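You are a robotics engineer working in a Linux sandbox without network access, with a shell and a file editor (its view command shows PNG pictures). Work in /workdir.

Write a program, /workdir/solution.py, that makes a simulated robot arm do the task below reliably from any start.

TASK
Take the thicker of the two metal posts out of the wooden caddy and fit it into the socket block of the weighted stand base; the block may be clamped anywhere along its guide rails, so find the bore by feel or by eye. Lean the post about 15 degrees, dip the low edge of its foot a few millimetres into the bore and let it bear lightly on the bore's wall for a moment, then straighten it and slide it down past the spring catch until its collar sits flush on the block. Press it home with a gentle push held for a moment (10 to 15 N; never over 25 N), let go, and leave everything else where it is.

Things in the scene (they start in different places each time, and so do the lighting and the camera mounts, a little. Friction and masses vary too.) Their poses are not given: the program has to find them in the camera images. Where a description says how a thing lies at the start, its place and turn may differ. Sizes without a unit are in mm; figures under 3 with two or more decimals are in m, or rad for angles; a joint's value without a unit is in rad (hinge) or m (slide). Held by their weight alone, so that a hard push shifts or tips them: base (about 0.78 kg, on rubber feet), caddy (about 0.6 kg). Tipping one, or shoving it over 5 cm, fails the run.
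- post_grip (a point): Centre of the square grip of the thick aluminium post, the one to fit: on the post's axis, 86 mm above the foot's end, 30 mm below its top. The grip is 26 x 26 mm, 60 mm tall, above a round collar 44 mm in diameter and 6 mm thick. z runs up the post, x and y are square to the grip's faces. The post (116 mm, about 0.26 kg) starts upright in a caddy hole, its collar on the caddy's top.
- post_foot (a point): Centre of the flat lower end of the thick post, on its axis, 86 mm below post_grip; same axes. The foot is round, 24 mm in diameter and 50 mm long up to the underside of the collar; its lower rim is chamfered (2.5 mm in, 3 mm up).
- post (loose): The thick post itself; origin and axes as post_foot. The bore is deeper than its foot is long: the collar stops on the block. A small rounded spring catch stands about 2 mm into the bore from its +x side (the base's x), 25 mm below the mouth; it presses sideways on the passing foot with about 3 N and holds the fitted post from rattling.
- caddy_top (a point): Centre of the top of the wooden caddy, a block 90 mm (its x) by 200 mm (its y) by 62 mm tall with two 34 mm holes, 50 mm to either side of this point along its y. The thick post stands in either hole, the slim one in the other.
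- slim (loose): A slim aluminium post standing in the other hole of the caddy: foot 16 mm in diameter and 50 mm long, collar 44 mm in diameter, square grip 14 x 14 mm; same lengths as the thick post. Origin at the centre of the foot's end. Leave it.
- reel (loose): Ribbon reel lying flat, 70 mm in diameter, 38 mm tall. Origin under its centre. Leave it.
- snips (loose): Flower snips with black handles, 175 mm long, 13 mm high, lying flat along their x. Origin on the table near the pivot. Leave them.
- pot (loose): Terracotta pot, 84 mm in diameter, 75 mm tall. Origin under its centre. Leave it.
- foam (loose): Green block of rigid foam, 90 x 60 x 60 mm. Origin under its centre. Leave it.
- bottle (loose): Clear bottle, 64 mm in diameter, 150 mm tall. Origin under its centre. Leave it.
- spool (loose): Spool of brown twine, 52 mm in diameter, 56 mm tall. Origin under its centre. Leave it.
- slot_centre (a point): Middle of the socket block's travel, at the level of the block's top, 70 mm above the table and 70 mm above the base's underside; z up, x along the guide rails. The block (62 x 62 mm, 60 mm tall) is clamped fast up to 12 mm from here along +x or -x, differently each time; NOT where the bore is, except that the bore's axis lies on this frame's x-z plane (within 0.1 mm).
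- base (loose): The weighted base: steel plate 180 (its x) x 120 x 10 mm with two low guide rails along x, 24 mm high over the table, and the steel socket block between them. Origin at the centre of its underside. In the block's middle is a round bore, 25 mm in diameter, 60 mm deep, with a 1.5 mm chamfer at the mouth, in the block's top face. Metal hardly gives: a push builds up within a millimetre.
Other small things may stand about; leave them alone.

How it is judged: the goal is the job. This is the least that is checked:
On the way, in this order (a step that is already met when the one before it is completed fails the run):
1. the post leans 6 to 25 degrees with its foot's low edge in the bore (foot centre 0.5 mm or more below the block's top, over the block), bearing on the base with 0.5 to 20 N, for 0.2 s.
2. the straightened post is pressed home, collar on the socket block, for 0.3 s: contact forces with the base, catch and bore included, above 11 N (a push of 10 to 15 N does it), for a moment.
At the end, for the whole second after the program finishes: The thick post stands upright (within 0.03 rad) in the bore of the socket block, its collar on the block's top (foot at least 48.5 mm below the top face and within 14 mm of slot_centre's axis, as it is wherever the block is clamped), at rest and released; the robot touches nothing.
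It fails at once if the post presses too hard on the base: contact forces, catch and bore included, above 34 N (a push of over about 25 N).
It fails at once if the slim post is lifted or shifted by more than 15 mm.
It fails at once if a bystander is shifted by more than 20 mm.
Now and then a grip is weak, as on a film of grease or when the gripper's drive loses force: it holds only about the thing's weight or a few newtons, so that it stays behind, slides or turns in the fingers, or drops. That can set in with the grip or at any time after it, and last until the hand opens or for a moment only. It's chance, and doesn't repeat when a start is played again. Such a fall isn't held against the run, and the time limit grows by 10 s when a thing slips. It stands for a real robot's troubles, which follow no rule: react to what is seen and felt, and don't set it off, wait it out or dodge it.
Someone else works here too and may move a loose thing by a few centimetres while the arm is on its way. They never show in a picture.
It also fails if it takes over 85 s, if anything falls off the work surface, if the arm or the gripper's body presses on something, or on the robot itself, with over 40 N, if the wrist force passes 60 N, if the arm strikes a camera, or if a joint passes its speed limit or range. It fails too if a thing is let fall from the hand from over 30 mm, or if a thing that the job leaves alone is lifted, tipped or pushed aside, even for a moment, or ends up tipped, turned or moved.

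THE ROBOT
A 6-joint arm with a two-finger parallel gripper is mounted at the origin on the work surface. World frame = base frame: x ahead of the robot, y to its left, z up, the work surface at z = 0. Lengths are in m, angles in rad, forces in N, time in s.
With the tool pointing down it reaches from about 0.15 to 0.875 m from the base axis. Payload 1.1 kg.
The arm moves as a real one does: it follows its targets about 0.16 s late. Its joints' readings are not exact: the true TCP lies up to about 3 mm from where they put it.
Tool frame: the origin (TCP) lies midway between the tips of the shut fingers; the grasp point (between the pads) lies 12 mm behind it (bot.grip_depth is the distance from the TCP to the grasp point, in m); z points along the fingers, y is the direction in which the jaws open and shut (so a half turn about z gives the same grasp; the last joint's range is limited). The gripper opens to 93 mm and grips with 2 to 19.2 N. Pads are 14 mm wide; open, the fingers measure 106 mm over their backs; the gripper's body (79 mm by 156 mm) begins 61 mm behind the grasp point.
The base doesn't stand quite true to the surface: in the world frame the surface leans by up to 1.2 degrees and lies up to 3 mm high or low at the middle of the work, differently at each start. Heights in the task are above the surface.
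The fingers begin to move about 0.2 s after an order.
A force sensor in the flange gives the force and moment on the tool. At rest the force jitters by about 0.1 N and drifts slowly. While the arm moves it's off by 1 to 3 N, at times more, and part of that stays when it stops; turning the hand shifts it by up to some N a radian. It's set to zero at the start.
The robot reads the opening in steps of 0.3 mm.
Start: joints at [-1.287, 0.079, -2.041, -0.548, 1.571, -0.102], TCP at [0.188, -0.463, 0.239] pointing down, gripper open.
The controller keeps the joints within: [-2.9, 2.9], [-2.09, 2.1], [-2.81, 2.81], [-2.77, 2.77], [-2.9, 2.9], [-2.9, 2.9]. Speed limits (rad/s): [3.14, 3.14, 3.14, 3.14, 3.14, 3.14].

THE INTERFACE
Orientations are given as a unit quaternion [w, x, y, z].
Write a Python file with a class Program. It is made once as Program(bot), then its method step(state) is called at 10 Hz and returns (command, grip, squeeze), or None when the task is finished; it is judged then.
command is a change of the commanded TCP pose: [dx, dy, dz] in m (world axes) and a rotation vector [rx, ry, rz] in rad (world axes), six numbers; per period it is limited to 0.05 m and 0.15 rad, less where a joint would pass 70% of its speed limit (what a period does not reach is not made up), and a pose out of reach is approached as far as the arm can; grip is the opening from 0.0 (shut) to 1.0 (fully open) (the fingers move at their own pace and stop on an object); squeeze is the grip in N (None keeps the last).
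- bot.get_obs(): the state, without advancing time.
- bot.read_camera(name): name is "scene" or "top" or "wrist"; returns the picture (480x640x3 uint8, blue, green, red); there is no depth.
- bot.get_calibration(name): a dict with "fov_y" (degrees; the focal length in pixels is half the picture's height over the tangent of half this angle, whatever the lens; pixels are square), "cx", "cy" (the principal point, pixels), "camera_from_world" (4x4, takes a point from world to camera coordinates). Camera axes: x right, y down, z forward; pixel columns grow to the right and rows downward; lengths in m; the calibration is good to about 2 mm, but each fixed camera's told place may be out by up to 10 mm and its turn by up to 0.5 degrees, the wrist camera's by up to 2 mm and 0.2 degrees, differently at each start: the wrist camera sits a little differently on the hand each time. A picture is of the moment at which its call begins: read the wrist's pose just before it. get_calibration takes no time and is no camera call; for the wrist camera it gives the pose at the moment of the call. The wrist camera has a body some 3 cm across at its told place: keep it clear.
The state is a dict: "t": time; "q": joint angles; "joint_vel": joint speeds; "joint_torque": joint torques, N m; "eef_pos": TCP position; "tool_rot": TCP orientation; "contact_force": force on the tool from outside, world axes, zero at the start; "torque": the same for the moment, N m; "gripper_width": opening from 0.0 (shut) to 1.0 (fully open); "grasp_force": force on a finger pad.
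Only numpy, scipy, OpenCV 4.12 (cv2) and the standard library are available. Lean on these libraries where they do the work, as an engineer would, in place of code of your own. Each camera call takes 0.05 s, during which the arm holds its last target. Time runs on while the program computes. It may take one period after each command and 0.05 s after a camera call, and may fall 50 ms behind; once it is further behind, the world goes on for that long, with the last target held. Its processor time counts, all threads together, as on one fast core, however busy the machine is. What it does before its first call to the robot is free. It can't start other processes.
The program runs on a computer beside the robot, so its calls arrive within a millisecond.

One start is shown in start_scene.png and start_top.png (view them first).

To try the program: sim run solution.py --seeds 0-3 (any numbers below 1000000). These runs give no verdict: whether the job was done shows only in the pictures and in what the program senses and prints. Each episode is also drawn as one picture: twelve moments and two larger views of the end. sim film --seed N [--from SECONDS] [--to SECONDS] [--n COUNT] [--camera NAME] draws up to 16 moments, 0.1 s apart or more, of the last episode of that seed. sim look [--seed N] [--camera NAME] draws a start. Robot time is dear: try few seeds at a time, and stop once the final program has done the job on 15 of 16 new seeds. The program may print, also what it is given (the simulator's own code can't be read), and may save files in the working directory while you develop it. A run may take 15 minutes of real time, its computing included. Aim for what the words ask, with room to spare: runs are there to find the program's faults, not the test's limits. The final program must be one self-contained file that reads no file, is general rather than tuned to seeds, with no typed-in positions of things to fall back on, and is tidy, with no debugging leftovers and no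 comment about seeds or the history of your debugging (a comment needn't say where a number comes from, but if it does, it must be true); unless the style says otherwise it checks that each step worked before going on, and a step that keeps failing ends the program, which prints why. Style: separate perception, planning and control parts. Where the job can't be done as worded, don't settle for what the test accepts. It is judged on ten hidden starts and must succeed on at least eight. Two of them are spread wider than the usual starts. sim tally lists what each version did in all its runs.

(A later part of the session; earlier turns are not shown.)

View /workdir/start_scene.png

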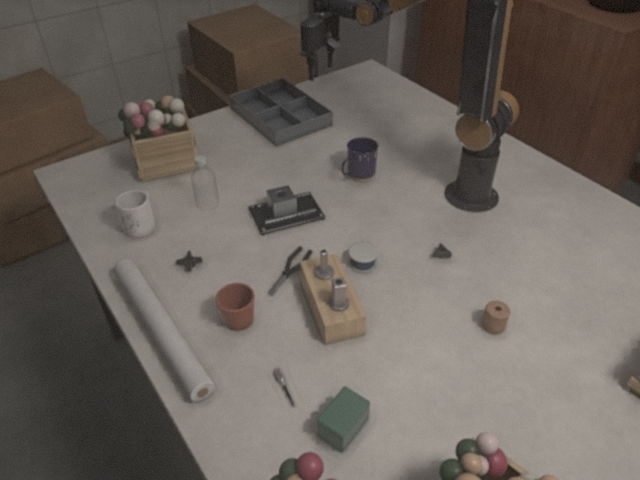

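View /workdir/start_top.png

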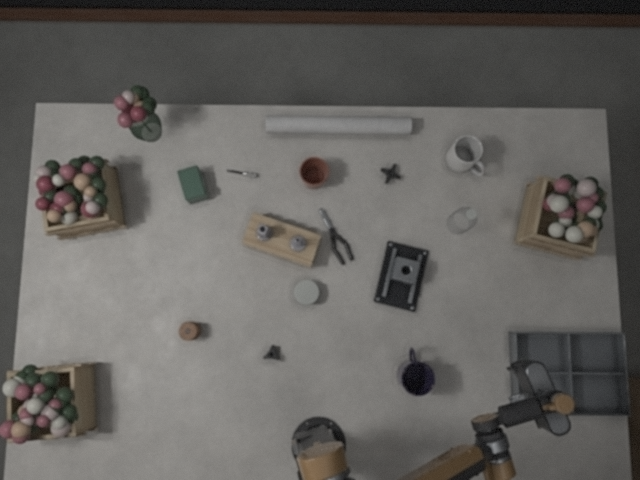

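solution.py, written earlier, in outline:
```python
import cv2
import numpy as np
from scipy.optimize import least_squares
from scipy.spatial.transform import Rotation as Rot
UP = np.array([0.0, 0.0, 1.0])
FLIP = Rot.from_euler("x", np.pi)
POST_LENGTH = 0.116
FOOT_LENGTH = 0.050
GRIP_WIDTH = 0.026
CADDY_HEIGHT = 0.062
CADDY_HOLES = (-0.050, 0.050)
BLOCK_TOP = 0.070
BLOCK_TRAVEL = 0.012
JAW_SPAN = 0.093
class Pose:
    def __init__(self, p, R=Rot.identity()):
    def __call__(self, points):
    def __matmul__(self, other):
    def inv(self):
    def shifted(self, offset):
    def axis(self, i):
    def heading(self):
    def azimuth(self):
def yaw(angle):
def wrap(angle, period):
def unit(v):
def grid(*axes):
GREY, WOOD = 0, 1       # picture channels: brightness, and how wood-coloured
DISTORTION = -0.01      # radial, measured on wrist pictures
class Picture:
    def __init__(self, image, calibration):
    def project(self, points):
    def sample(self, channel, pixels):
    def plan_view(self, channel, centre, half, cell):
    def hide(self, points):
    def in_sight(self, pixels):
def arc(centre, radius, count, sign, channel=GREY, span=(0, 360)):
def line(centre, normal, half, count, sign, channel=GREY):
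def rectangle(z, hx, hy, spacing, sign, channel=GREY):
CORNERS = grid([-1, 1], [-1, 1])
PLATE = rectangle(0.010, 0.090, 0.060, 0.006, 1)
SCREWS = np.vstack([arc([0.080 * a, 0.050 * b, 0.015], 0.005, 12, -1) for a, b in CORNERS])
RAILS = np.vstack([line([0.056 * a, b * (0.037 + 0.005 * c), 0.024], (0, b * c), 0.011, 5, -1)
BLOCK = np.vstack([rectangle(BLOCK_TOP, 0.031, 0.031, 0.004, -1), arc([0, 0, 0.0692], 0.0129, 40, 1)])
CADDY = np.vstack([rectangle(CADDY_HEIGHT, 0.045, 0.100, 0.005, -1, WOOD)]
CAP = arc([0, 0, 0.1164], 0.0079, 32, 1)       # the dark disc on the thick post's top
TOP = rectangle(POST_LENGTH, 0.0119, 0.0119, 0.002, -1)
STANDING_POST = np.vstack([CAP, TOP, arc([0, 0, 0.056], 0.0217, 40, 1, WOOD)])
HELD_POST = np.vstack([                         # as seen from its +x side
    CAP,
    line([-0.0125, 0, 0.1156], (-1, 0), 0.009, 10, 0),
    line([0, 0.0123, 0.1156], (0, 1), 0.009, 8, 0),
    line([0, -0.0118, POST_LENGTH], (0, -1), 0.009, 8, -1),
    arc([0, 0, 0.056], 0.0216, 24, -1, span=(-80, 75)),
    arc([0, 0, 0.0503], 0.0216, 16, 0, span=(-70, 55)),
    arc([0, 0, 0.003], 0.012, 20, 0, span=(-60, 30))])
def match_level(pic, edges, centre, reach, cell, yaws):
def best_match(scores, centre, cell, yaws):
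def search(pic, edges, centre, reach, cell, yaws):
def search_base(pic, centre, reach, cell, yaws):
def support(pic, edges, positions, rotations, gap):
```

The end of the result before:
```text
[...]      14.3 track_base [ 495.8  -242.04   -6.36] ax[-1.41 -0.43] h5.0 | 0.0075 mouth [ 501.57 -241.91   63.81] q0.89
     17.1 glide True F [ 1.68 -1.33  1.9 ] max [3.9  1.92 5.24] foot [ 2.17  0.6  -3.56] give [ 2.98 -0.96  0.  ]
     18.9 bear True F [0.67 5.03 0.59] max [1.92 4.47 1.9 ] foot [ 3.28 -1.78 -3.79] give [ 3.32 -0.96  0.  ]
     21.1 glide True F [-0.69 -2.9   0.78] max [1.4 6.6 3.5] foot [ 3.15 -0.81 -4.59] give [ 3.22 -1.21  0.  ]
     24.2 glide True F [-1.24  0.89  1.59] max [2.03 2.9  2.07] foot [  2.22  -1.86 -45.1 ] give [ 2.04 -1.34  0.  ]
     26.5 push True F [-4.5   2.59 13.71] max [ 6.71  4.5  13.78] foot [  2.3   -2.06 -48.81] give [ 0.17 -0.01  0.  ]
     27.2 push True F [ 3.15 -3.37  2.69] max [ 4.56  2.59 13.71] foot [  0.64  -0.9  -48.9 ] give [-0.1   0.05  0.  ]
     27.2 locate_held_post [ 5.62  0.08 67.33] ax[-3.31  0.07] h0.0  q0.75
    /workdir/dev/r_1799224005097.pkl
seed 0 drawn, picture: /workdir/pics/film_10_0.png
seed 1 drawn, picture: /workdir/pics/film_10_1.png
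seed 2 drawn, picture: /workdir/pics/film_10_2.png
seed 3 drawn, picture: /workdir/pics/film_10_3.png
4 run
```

```bash
cd /workdir; cat > dev/held.py <<'E'
import sys,pickle,glob; sys.path.insert(0,'.')
from solution import *
rows=[]
for f in sys.argv[1:]:
    sh,_,_=pickle.load(open(f,'rb')); row=[]
    for nm,im,cal,st in sh[4:11]:
        row.append(cv2.resize(im[215:465,175:345],None,fx=1.68,fy=1.9,interpolation=cv2.INTER_CUBIC))
    rows.append(np.hstack(row))
cv2.imwrite('dev/m.png',np.vstack(rows))
E
python3 dev/held.py dev/r_1799224001604.pkl dev/r_1799223996844.pkl dev/r_1799224004365.pkl dev/r_1799224005097.pkl
cat > dev/log.py <<'E'
import sys,pickle,numpy as np
np.set_printoptions(precision=2,suppress=True,linewidth=200)
_,L,_=pickle.load(open(sys.argv[1],'rb')); a,b=map(float,sys.argv[2:4])
for l in L:
    if a<=l[0]<=b: print('%.1f'%l[0],l[1],'F',l[2],'cmd',l[3]+l[4],'at',l[5],'%.1f %.1f %.1f'%l[6:])
E
python3 dev/log.py dev/r_1799224005097.pkl 16.5 27.5
```

View /workdir/dev/m.png

```text
16.6 glide F [ 2.14 -1.77  2.94] cmd [ 2.36  1.06 -2.16] at [ 1.35  0.95 -2.26] 15.0 19.1 26.0
16.7 glide F [ 1.91 -1.61  2.78] cmd [ 2.51  0.94 -2.43] at [ 1.54  0.95 -2.38] 15.0 19.1 26.0
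16.8 glide F [ 2.23 -1.8   1.9 ] cmd [ 2.63  0.83 -2.9 ] at [ 1.65  0.97 -2.68] 15.0 19.1 26.0
16.9 glide F [ 1.72 -1.59  1.7 ] cmd [ 2.78  0.69 -3.41] at [ 1.8   0.9  -2.87] 15.0 19.1 26.0
17.0 glide F [ 1.67 -1.3   2.11] cmd [ 2.88  0.6  -3.5 ] at [ 1.98  0.81 -3.17] 15.0 19.1 26.0
17.1 bear F [ 1.68 -1.33  1.9 ] cmd [ 2.98  0.24 -3.5 ] at [ 2.17  0.6  -3.56] 15.0 19.1 26.0
17.2 bear F [ 1.92 -1.59  0.91] cmd [ 3.08 -0.06 -3.5 ] at [ 2.25  0.52 -3.91] 15.0 19.1 26.0
17.3 bear F [ 1.52 -1.29  0.78] cmd [ 3.2  -0.36 -3.5 ] at [ 2.41  0.42 -4.02] 15.0 19.1 26.0
17.4 bear F [ 0.97 -0.79  0.69] cmd [ 3.28 -0.66 -3.5 ] at [ 2.59  0.32 -4.06] 15.0 19.1 26.0
17.5 bear F [ 0.6  -0.39  0.32] cmd [ 3.31 -0.96 -3.5 ] at [ 2.77  0.21 -4.12] 15.0 19.1 26.0
17.6 bear F [ 0.13 -0.1   0.14] cmd [ 3.31 -1.26 -3.5 ] at [ 2.89  0.08 -4.12] 15.0 19.1 26.0
17.7 bear F [ 0.1  -0.46  0.21] cmd [ 3.31 -1.56 -3.5 ] at [ 3.08 -0.12 -4.  ] 15.0 19.1 26.0
17.8 bear F [ 0.68 -0.01  0.22] cmd [ 3.31 -1.86 -3.5 ] at [ 3.25 -0.54 -3.84] 15.0 19.1 26.0
17.9 bear F [0.27 0.28 0.26] cmd [ 3.31 -2.13 -3.5 ] at [ 3.29 -1.07 -3.7 ] 15.0 19.1 26.0
18.0 bear F [0.28 0.89 0.55] cmd [ 3.31 -2.32 -3.5 ] at [ 3.27 -1.23 -3.73] 15.0 19.1 26.0
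18.1 bear F [0.04 1.58 0.34] cmd [ 3.31 -2.43 -3.5 ] at [ 3.31 -1.37 -3.73] 15.0 19.2 26.0
18.2 bear F [0.2  2.01 0.94] cmd [ 3.31 -2.49 -3.5 ] at [ 3.31 -1.47 -3.75] 15.0 19.2 26.0
18.3 bear F [0.29 2.85 0.8 ] cmd [ 3.31 -2.45 -3.5 ] at [ 3.32 -1.56 -3.77] 15.0 19.2 26.0
18.4 bear F [0.41 3.6  0.92] cmd [ 3.31 -2.32 -3.5 ] at [ 3.32 -1.61 -3.79] 15.0 19.2 26.0
18.5 bear F [0.36 3.63 0.74] cmd [ 3.31 -2.18 -3.5 ] at [ 3.33 -1.66 -3.76] 15.0 19.2 26.0
18.6 bear F [0.44 3.83 0.68] cmd [ 3.31 -2.02 -3.5 ] at [ 3.3  -1.68 -3.78] 15.0 19.2 26.0
18.7 bear F [0.62 4.01 0.78] cmd [ 3.31 -1.84 -3.5 ] at [ 3.27 -1.7  -3.79] 15.0 19.2 26.0
18.8 bear F [0.8  4.47 0.77] cmd [ 3.31 -1.61 -3.5 ] at [ 3.25 -1.74 -3.78] 15.0 19.2 26.0
18.9 glide F [0.66 5.06 0.62] cmd [ 3.32 -1.57 -3.55] at [ 3.28 -1.78 -3.79] 14.3 19.2 26.0
19.0 glide F [0.06 5.76 1.05] cmd [ 3.32 -1.14 -3.6 ] at [ 3.34 -1.89 -3.79] 13.5 19.3 26.0
19.1 glide F [-0.77  6.6   3.5 ] cmd [ 3.32 -0.73 -3.62] at [ 3.46 -2.01 -4.03] 13.3 19.3 26.0
19.2 glide F [-0.03  5.3   2.09] cmd [ 3.31 -0.31 -3.65] at [ 3.36 -1.9  -4.11] 12.7 19.3 26.0
19.3 glide F [0.04 4.16 1.21] cmd [ 3.31  0.12 -3.7 ] at [ 3.29 -1.86 -4.16] 12.0 19.2 26.0
19.4 glide F [0.24 3.   0.59] cmd [ 3.31  0.5  -3.75] at [ 3.16 -1.77 -4.19] 11.3 19.2 26.0
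19.5 glide F [ 0.57  1.2  -0.43] cmd [ 3.31  0.76 -3.8 ] at [ 3.01 -1.72 -3.99] 10.5 19.2 26.0
19.6 glide F [-0.01  0.54  0.17] cmd [ 3.31  0.84 -3.85] at [ 3.04 -1.63 -3.62] 9.8 19.1 26.0
19.7 glide F [ 0.35 -0.32  0.09] cmd [ 3.31  0.88 -3.9 ] at [ 3.15 -1.38 -3.39] 9.0 19.1 26.0
19.8 glide F [ 0.75 -0.62  0.36] cmd [ 3.31  0.91 -3.95] at [ 3.2  -0.74 -3.47] 8.3 19.1 26.0
19.9 glide F [-0.05 -0.29  0.52] cmd [ 3.32  0.94 -4.  ] at [ 3.17 -0.36 -3.63] 7.5 19.1 26.0
20.0 glide F [-0.28 -0.55  1.02] cmd [ 3.32  0.97 -4.05] at [ 3.25 -0.34 -3.57] 6.8 19.1 26.0
20.1 glide F [-0.69 -2.    0.25] cmd [ 3.32  1.   -4.1 ] at [ 3.25 -0.31 -3.57] 6.1 19.1 26.0
20.2 glide F [-1.   -2.27  1.41] cmd [ 3.32  0.9  -4.14] at [ 3.32 -0.33 -3.54] 5.4 19.1 26.0
20.3 glide F [-1.4  -2.54  0.56] cmd [ 3.29  0.78 -4.19] at [ 3.28 -0.36 -3.6 ] 4.7 19.1 26.0
20.4 glide F [-0.58 -3.06  0.5 ] cmd [ 3.22  0.63 -4.24] at [ 3.2  -0.38 -3.79] 3.9 19.1 26.0
20.5 glide F [-0.67 -3.46  1.26] cmd [ 3.22  0.42 -4.28] at [ 3.17 -0.44 -3.89] 3.2 19.1 26.0
20.6 glide F [ 0.2  -3.6   1.37] cmd [ 3.22  0.17 -4.33] at [ 3.17 -0.46 -3.97] 2.6 19.1 26.0
20.7 glide F [-0.7  -4.34  0.92] cmd [ 3.22 -0.09 -4.38] at [ 3.17 -0.51 -4.06] 1.8 19.1 26.0
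20.8 glide F [-0.29 -3.82  0.65] cmd [ 3.22 -0.42 -4.43] at [ 3.16 -0.58 -4.17] 1.1 19.1 26.0
20.9 glide F [ 0.   -3.62  0.77] cmd [ 3.22 -0.7  -4.48] at [ 3.16 -0.65 -4.34] 0.3 19.1 26.0
21.0 glide F [-0.14 -3.04  0.58] cmd [ 3.22 -0.98 -4.5 ] at [ 3.14 -0.71 -4.5 ] 0.0 19.1 26.0
21.1 glide F [-0.69 -2.9   0.78] cmd [ 3.22 -1.21 -5.88] at [ 3.15 -0.81 -4.59] 0.0 19.1 26.0
21.2 glide F [-0.1  -2.83  0.67] cmd [ 3.22 -1.43 -7.27] at [ 3.2  -0.85 -4.71] 0.0 19.1 26.0
21.3 glide F [-0.68 -2.11  0.87] cmd [ 3.22 -1.64 -8.65] at [ 3.31 -0.96 -4.85] 0.0 19.1 26.0
21.4 glide F [-0.47 -1.51  0.72] cmd [  3.22  -1.78 -10.03] at [ 3.49 -1.13 -5.63] 0.0 19.1 26.0
21.5 glide F [-0.33 -0.62  0.77] cmd [  3.22  -1.87 -11.42] at [ 3.43 -1.18 -7.41] 0.0 19.1 26.0
21.6 glide F [-0.93 -0.66  0.42] cmd [  3.22  -1.87 -12.8 ] at [ 3.38 -1.25 -9.19] 0.0 19.1 26.0
21.7 glide F [-0.12 -0.1   0.66] cmd [  3.19  -1.87 -14.18] at [  3.34  -1.31 -10.78] 0.0 19.1 26.0
21.8 glide F [-0.15  0.13  1.01] cmd [  3.19  -1.87 -15.57] at [  3.32  -1.33 -12.25] 0.0 19.1 26.0
21.9 glide F [-0.17  0.47  0.37] cmd [  3.19  -1.87 -16.95] at [  3.31  -1.45 -13.61] 0.0 19.1 26.0
22.0 glide F [-0.32  0.37  0.47] cmd [  3.19  -1.87 -18.33] at [  3.3   -1.54 -14.99] 0.0 19.1 26.0
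22.1 glide F [-0.21 -0.16  0.21] cmd [  3.19  -1.87 -19.72] at [  3.29  -1.62 -16.35] 0.0 19.1 26.0
22.2 glide F [-0.51  0.09  0.43] cmd [  3.19  -1.87 -21.1 ] at [  3.27  -1.68 -17.73] 0.0 19.1 26.0
22.3 glide F [-0.71  0.75  0.75] cmd [  3.19  -1.87 -22.48] at [  3.24  -1.73 -19.1 ] 0.0 19.1 26.0
22.4 glide F [-1.12  0.62  0.89] cmd [  3.19  -1.86 -23.87] at [  3.22  -1.8  -20.47] 0.0 19.1 26.0
22.5 glide F [-1.37  0.54  0.85] cmd [  3.15  -1.86 -25.25] at [  3.18  -1.8  -21.88] 0.0 19.1 26.0
22.6 glide F [-1.01 -0.02  0.74] cmd [  3.09  -1.86 -26.63] at [  3.15  -1.85 -23.25] 0.0 19.1 26.0
22.7 glide F [-1.33  0.49  1.63] cmd [  3.05  -1.86 -28.02] at [  3.08  -2.06 -24.52] 0.0 19.1 26.0
22.8 glide F [-1.49  1.03  1.56] cmd [  2.99  -1.86 -29.4 ] at [  2.99  -2.09 -25.88] 0.0 19.1 26.0
22.9 glide F [-1.13  0.94  1.26] cmd [  2.91  -1.83 -30.78] at [  2.87  -2.09 -27.32] 0.0 19.1 26.0
23.0 glide F [-0.66  0.23  1.06] cmd [  2.87  -1.8  -32.17] at [  2.82  -2.06 -28.75] 0.0 19.1 26.0
23.1 glide F [-1.29  0.85  1.01] cmd [  2.87  -1.8  -33.55] at [  2.81  -2.05 -30.11] 0.0 19.1 26.0
23.2 glide F [-1.    1.03  1.4 ] cmd [  2.81  -1.79 -34.93] at [  2.76  -2.07 -31.48] 0.0 19.1 26.0
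23.3 glide F [-0.7   0.95  1.15] cmd [  2.78  -1.76 -36.32] at [  2.72  -2.05 -32.88] 0.0 19.1 26.0
23.4 glide F [-1.31  0.68  0.98] cmd [  2.78  -1.73 -37.7 ] at [  2.7   -2.04 -34.24] 0.0 19.1 26.0
23.5 glide F [-1.66  0.98  1.11] cmd [  2.72  -1.73 -39.08] at [  2.67  -2.04 -35.63] 0.0 19.1 26.0
23.6 glide F [-1.44  0.98  1.36] cmd [  2.62  -1.7  -40.47] at [  2.62  -2.   -37.  ] 0.0 19.1 26.0
23.7 glide F [-1.84  1.24  1.59] cmd [  2.55  -1.67 -41.85] at [  2.57  -1.98 -38.37] 0.0 19.1 26.0
23.8 glide F [-2.03  1.57  1.85] cmd [  2.43  -1.62 -43.23] at [  2.5   -1.97 -39.75] 0.0 19.1 26.0
23.9 glide F [-1.78  1.56  2.01] cmd [  2.3   -1.53 -44.62] at [  2.44  -1.93 -41.12] 0.0 19.1 26.0
24.0 glide F [-1.51  1.28  2.07] cmd [  2.19  -1.45 -45.99] at [  2.38  -1.91 -42.44] 0.0 19.1 26.0
24.1 glide F [-1.39  1.15  1.74] cmd [  2.11  -1.39 -46.  ] at [  2.29  -1.88 -43.81] 0.0 19.1 26.0
24.2 push F [-1.24  0.89  1.59] cmd [  2.04  -1.34 -46.49] at [  2.22  -1.86 -45.1 ] 0.0 19.1 26.0
24.3 push F [-1.41  0.74  1.31] cmd [  2.03  -1.34 -46.99] at [  2.17  -1.83 -45.74] 0.0 19.1 26.0
24.4 push F [-1.15  1.06  1.69] cmd [  2.01  -1.34 -47.47] at [  2.16  -1.82 -46.08] 0.0 19.1 26.0
24.5 push F [-1.01  0.56  1.85] cmd [  1.99  -1.33 -47.95] at [  2.13  -1.79 -46.55] 0.0 19.1 26.0
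24.6 push F [-0.83  0.73  1.64] cmd [  1.98  -1.33 -48.44] at [  2.07  -1.79 -47.07] 0.0 19.1 26.0
24.7 push F [-0.7   0.26  1.62] cmd [  1.98  -1.33 -48.92] at [  2.05  -1.76 -47.59] 0.0 19.1 26.0
24.8 push F [-0.86  0.42  1.29] cmd [  1.98  -1.33 -49.42] at [  2.02  -1.75 -48.08] 0.0 19.1 26.0
24.9 push F [-1.59  1.02  3.22] cmd [  1.97  -1.33 -49.85] at [  2.01  -1.77 -48.54] 0.0 19.1 26.0
25.0 push F [-3.92  2.64  7.14] cmd [  1.95  -1.32 -50.11] at [  2.13  -1.87 -48.59] 0.0 19.1 26.0
25.1 push F [-5.78  4.1  10.54] cmd [  1.85  -1.26 -50.24] at [  2.23  -1.97 -48.66] 0.0 19.2 26.0
25.2 push F [-6.68  4.26 11.93] cmd [  1.73  -1.16 -50.32] at [  2.27  -2.01 -48.67] 0.0 19.2 26.0
25.3 push F [-6.71  4.43 12.09] cmd [  1.61  -1.05 -50.39] at [  2.28  -2.01 -48.7 ] 0.0 19.2 26.0
25.4 push F [-6.42  4.5  12.29] cmd [  1.49  -0.94 -50.45] at [  2.31  -2.04 -48.69] 0.0 19.2 26.0
25.5 push F [-6.35  4.13 12.69] cmd [  1.37  -0.82 -50.49] at [  2.31  -2.03 -48.7 ] 0.0 19.2 26.0
25.6 push F [-6.3   4.07 12.56] cmd [  1.25  -0.72 -50.54] at [  2.31  -2.02 -48.73] 0.0 19.2 26.0
25.7 push F [-6.11  3.73 12.71] cmd [  1.13  -0.62 -50.59] at [  2.3   -2.04 -48.74] 0.0 19.2 26.0
25.8 push F [-5.71  3.84 12.86] cmd [  1.01  -0.53 -50.62] at [  2.29  -2.04 -48.76] 0.0 19.2 26.0
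25.9 push F [-5.52  3.38 13.17] cmd [  0.89  -0.43 -50.65] at [  2.3   -2.07 -48.75] 0.0 19.2 26.0
26.0 push F [-5.48  3.28 12.85] cmd [  0.77  -0.35 -50.69] at [  2.31  -2.05 -48.76] 0.0 19.1 26.0
26.1 push F [-5.43  3.12 13.19] cmd [  0.65  -0.28 -50.71] at [  2.3   -2.06 -48.77] 0.0 19.1 26.0
26.2 push F [-5.19  3.06 13.41] cmd [  0.53  -0.2  -50.73] at [  2.29  -2.05 -48.8 ] 0.0 19.1 26.0
26.3 push F [-5.05  2.68 13.32] cmd [  0.41  -0.13 -50.75] at [  2.31  -2.05 -48.8 ] 0.0 19.1 26.0
26.4 push F [-4.83  2.85 13.78] cmd [  0.29  -0.07 -50.75] at [  2.28  -2.08 -48.82] 0.0 19.1 26.0
26.5 push F [-4.5   2.59 13.71] cmd [  0.17  -0.01 -50.32] at [  2.3   -2.06 -48.81] 0.0 19.1 26.0
26.6 push F [-4.56  2.37 13.68] cmd [  0.06   0.05 -49.89] at [  2.28  -2.05 -48.84] 0.0 19.1 26.0
26.7 push F [-2.63  1.29 11.21] cmd [ -0.06   0.1  -49.56] at [  2.23  -2.05 -48.8 ] 0.0 19.1 26.0
26.8 push F [-1.25  0.12  8.45] cmd [ -0.12   0.11 -49.34] at [  2.14  -1.98 -48.76] 0.0 19.1 26.0
26.9 push F [-0.53 -0.81  7.51] cmd [ -0.13   0.11 -49.16] at [  1.91  -1.87 -48.75] 0.0 19.1 26.0
27.0 push F [ 0.73 -1.33  5.78] cmd [ -0.13   0.11 -49.05] at [  1.39  -1.48 -48.81] 0.0 19.1 26.0
27.1 push F [ 1.92 -2.02  4.37] cmd [ -0.13   0.09 -49.  ] at [  0.93  -1.08 -48.89] 0.0 19.1 25.7
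```

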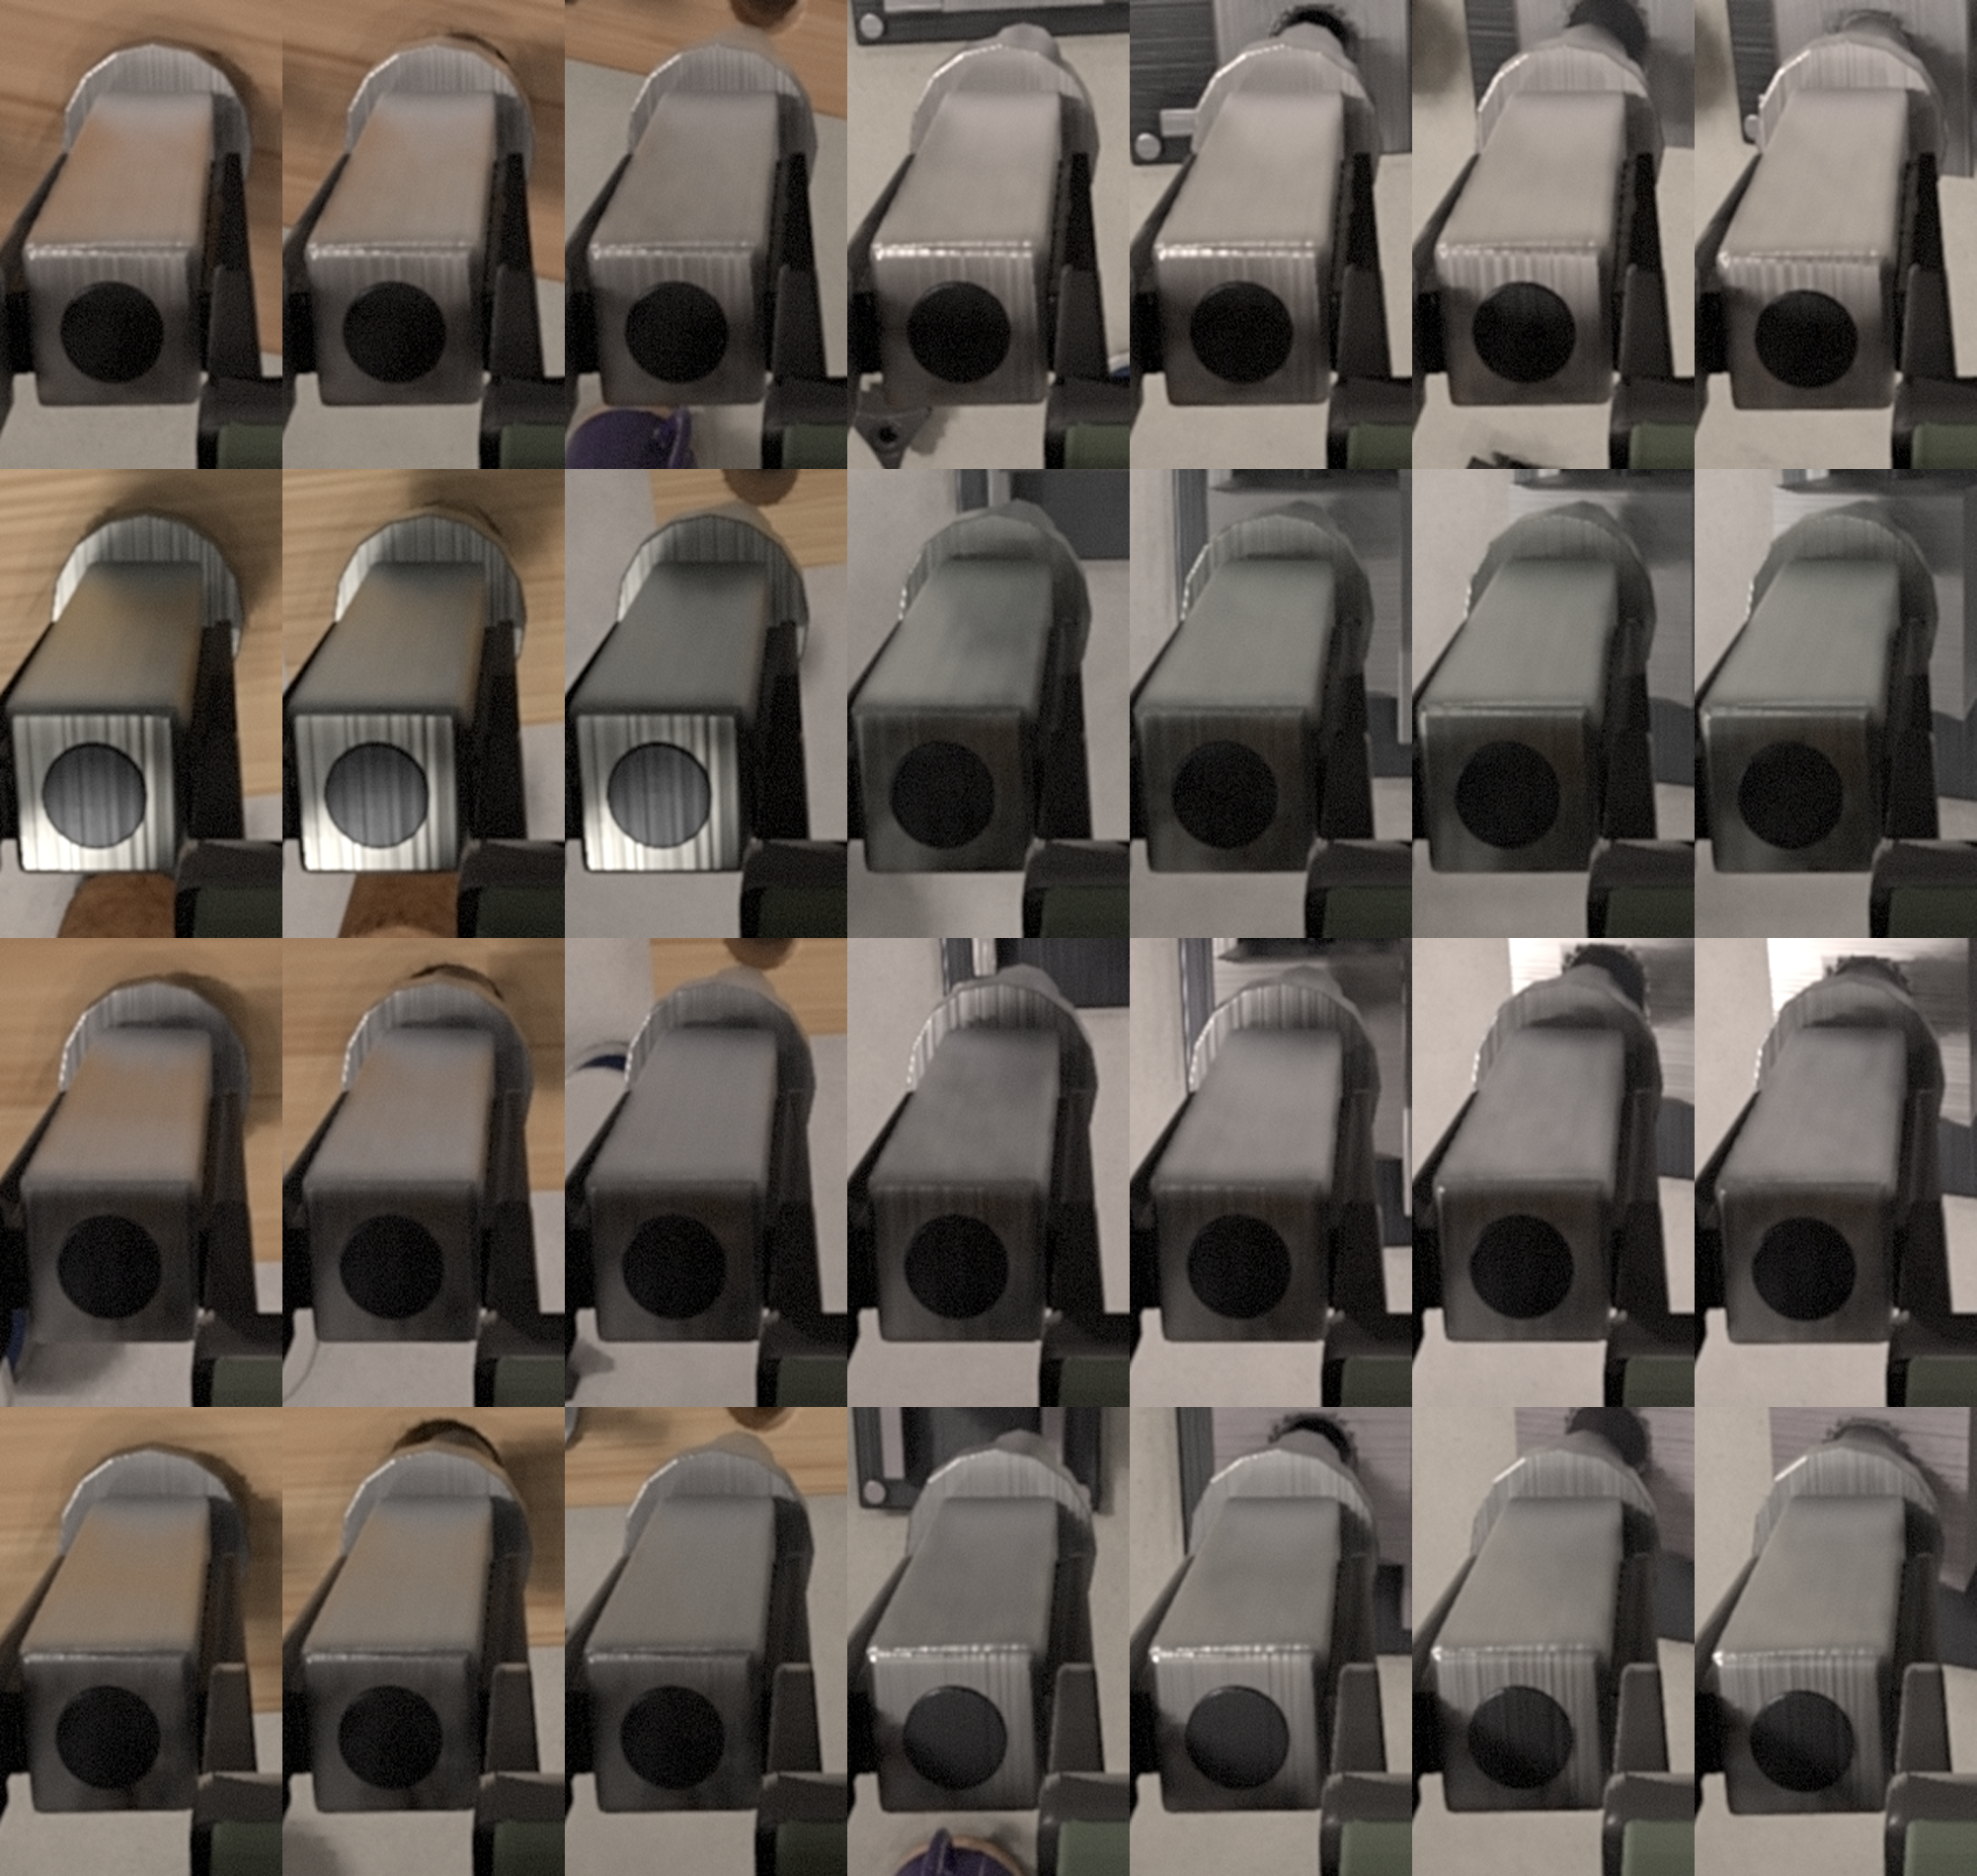

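```bash
cd /workdir; cat > dev/t8.py <<'E'
import sys,pickle,glob; sys.path.insert(0,'.')
from solution import *
import solution as S
np.set_printoptions(precision=2,suppress=True,linewidth=200)
def T(st): return Pose(st['eef_pos'],Rot.from_quat(st['tool_rot'],scalar_first=True))
for f,n,z in (('dev/r_1799224001604.pkl',(-.1,-1.),69.5),('dev/r_1799223996844.pkl',(.35,-.55),0),('dev/r_1799224004365.pkl',(-.3,-1.),69.),('dev/r_1799224005097.pkl',(-1.3,-.25),68.7)):
    sh,_,_=pickle.load(open(f,'rb')); print(f,z)
    N=unit(np.array([n[0]/57.3,n[1]/57.3,1]))
    pic=Picture(*sh[1][1:3]); cad=locate_caddy(pic,survey(Picture(*sh[0][1:3]))[0])
    E=CADDY.copy(); fc=(((cad.inv()(pic.eye)-E[:,:3])*E[:,3:6]).sum(1)>0)&(E[:,2]<.065); E[fc,2]=0
    c,_,q=refine(pic,E,cad,[.005,.005,.005,.02,.02,.05,0],(6,3,2)); print(' caddy normal',c.axis(2)[:2]*57.3,q,'base',n)
    for i in range(3,10):
        pic=Picture(*sh[i][1:3]); t=T(sh[i][3]); straight=t.R*FLIP
        if i==3: print(' normal in tool',t.R.inv().apply(N)[:2]*57.3)
        tops=t(grid(np.arange(-22,23),np.arange(-5,6),np.arange(-56,-3,2))/1000)
        sc=support(pic,CAP,tops-straight.apply(POST_LENGTH*UP),straight,.0008); g=Pose(tops[sc.argmax()]-straight.apply(POST_LENGTH*UP),straight)
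        P,_,q=refine(pic,CAP,g,[.01,.01,.01,0,0,0,0],(4,2,2)); top=P(POST_LENGTH*UP)
        print('  ',i,'cap',t.inv()(top)*1e3,pic.project(top),'%.2f %.2f'%(sc.max(),q),end=' ')
        if i<5:
            E=np.vstack([CAP,arc([0,0,.056],.0216,40,1,WOOD,(-95,85))]); E[:,2]-=POST_LENGTH
            P,_,q=refine(pic,E,Pose(top,straight),[.01,.01,.01,.02,.03,0,0],(8,4,2,2)); H=t.inv()@P; print(H.p*1e3,H([0,0,-.116])*1e3,H.axis(2)[:2]*57.3,q,end='')
        print()
E
python3 dev/t8.py
```

```text
dev/r_1799224001604.pkl 69.5
 caddy normal [1.21 0.47] 0.8098591549295775 base (-0.1, -1.0)
 normal in tool [-0.77  0.63]
   3 cap [ -0.61   0.38 -47.3 ] [240.12 390.27] 0.84 1.00 [  0.32   0.63 -48.59] [ 2.91 -0.7  67.38] [-1.28  0.66] 1.0
   4 cap [ -0.71   1.05 -47.59] [242.46 391.29] 0.84 0.97 [  0.18   1.32 -48.82] [ 3.08  0.05 67.14] [-1.43  0.63] 0.9861111111111112
   5 cap [ -0.74   1.02 -47.52] [242.37 391.21] 0.83 0.97 
   6 cap [ -0.72   1.   -47.56] [242.27 391.22] 0.83 0.94 
   7 cap [ -0.58   1.   -47.68] [242.23 391.06] 0.84 1.00 
   8 cap [ -0.54   1.03 -47.76] [242.21 391.12] 0.84 1.00 
   9 cap [ -0.97   0.93 -47.17] [242.36 391.15] 0.86 1.00 
dev/r_1799223996844.pkl 0
 caddy normal [2.62 0.38] 0.7887323943661971 base (0.35, -0.55)
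 normal in tool [0.21 0.61]
   3 cap [  2.17   1.35 -50.15] [241.2  387.58] 0.91 0.97 [  2.02   1.3  -49.93] [ 0.58  0.36 66.06] [0.71 0.46] 0.9861111111111112
   4 cap [  2.44  -0.71 -50.82] [232.22 388.26] 0.91 1.00 [  2.1   -0.85 -50.33] [ 0.63 -1.7  65.65] [0.73 0.42] 1.0
   5 cap [  2.61  -0.7  -50.97] [232.1  388.01] 0.91 0.97 
   6 cap [  2.58  -0.7  -50.91] [232.09 388.  ] 0.91 1.00 
   7 cap [  2.71  -0.68 -51.  ] [232.1  387.66] 0.76 1.00 
   8 cap [  3.09  -0.64 -51.46] [231.81 387.56] 0.75 1.00 
   9 cap [  2.8   -0.62 -51.14] [232.23 387.81] 0.75 0.91 
dev/r_1799224004365.pkl 69.0
 caddy normal [ 0.44 -0.47] 0.9295774647887324 base (-0.3, -1.0)
 normal in tool [0.07 1.05]
   3 cap [  0.74   1.35 -48.73] [242.53 389.06] 0.81 1.00 [  1.13   1.46 -49.27] [ 1.95 -0.59 66.71] [-0.4   1.01] 0.9861111111111112
   4 cap [  0.88   0.96 -49.1 ] [240.67 389.51] 0.80 0.97 [  1.31   1.08 -49.7 ] [ 2.09 -0.41 66.28] [-0.39  0.74] 0.9861111111111112
   5 cap [  0.92   0.97 -49.15] [240.62 389.48] 0.78 0.97 
   6 cap [  1.03   1.05 -49.32] [240.79 389.5 ] 0.77 0.91 
   7 cap [  0.9    0.94 -49.08] [240.65 389.35] 0.80 1.00 
   8 cap [  0.96   0.96 -49.21] [240.65 389.39] 0.80 1.00 
   9 cap [  0.75   0.93 -48.89] [240.71 389.43] 0.82 0.94 
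dev/r_1799224005097.pkl 68.7
 caddy normal [ 0.46 -0.57] 0.8802816901408451 base (-1.3, -0.25)
 normal in tool [-0.98  0.96]
   3 cap [  0.22   0.58 -48.24] [239.95 389.68] 0.82 1.00 [  0.91   0.75 -49.21] [ 2.98 -1.51 66.75] [-1.03  1.12] 0.9861111111111112
   4 cap [  0.54   0.72 -48.88] [239.91 390.2 ] 0.80 1.00 [  1.09   0.9  -49.66] [ 3.11 -0.93 66.3 ] [-1.    0.91] 1.0
   5 cap [  0.53   0.7  -48.9 ] [239.87 390.19] 0.80 1.00 
   6 cap [  0.67   0.73 -49.1 ] [239.83 390.25] 0.79 1.00 
   7 cap [  0.62   0.71 -49.08] [239.8  390.37] 0.83 0.97 
   8 cap [  0.51   0.7  -48.9 ] [239.91 390.29] 0.83 0.97 
   9 cap [  0.5    0.79 -48.91] [240.22 390.39] 0.83 0.94
```

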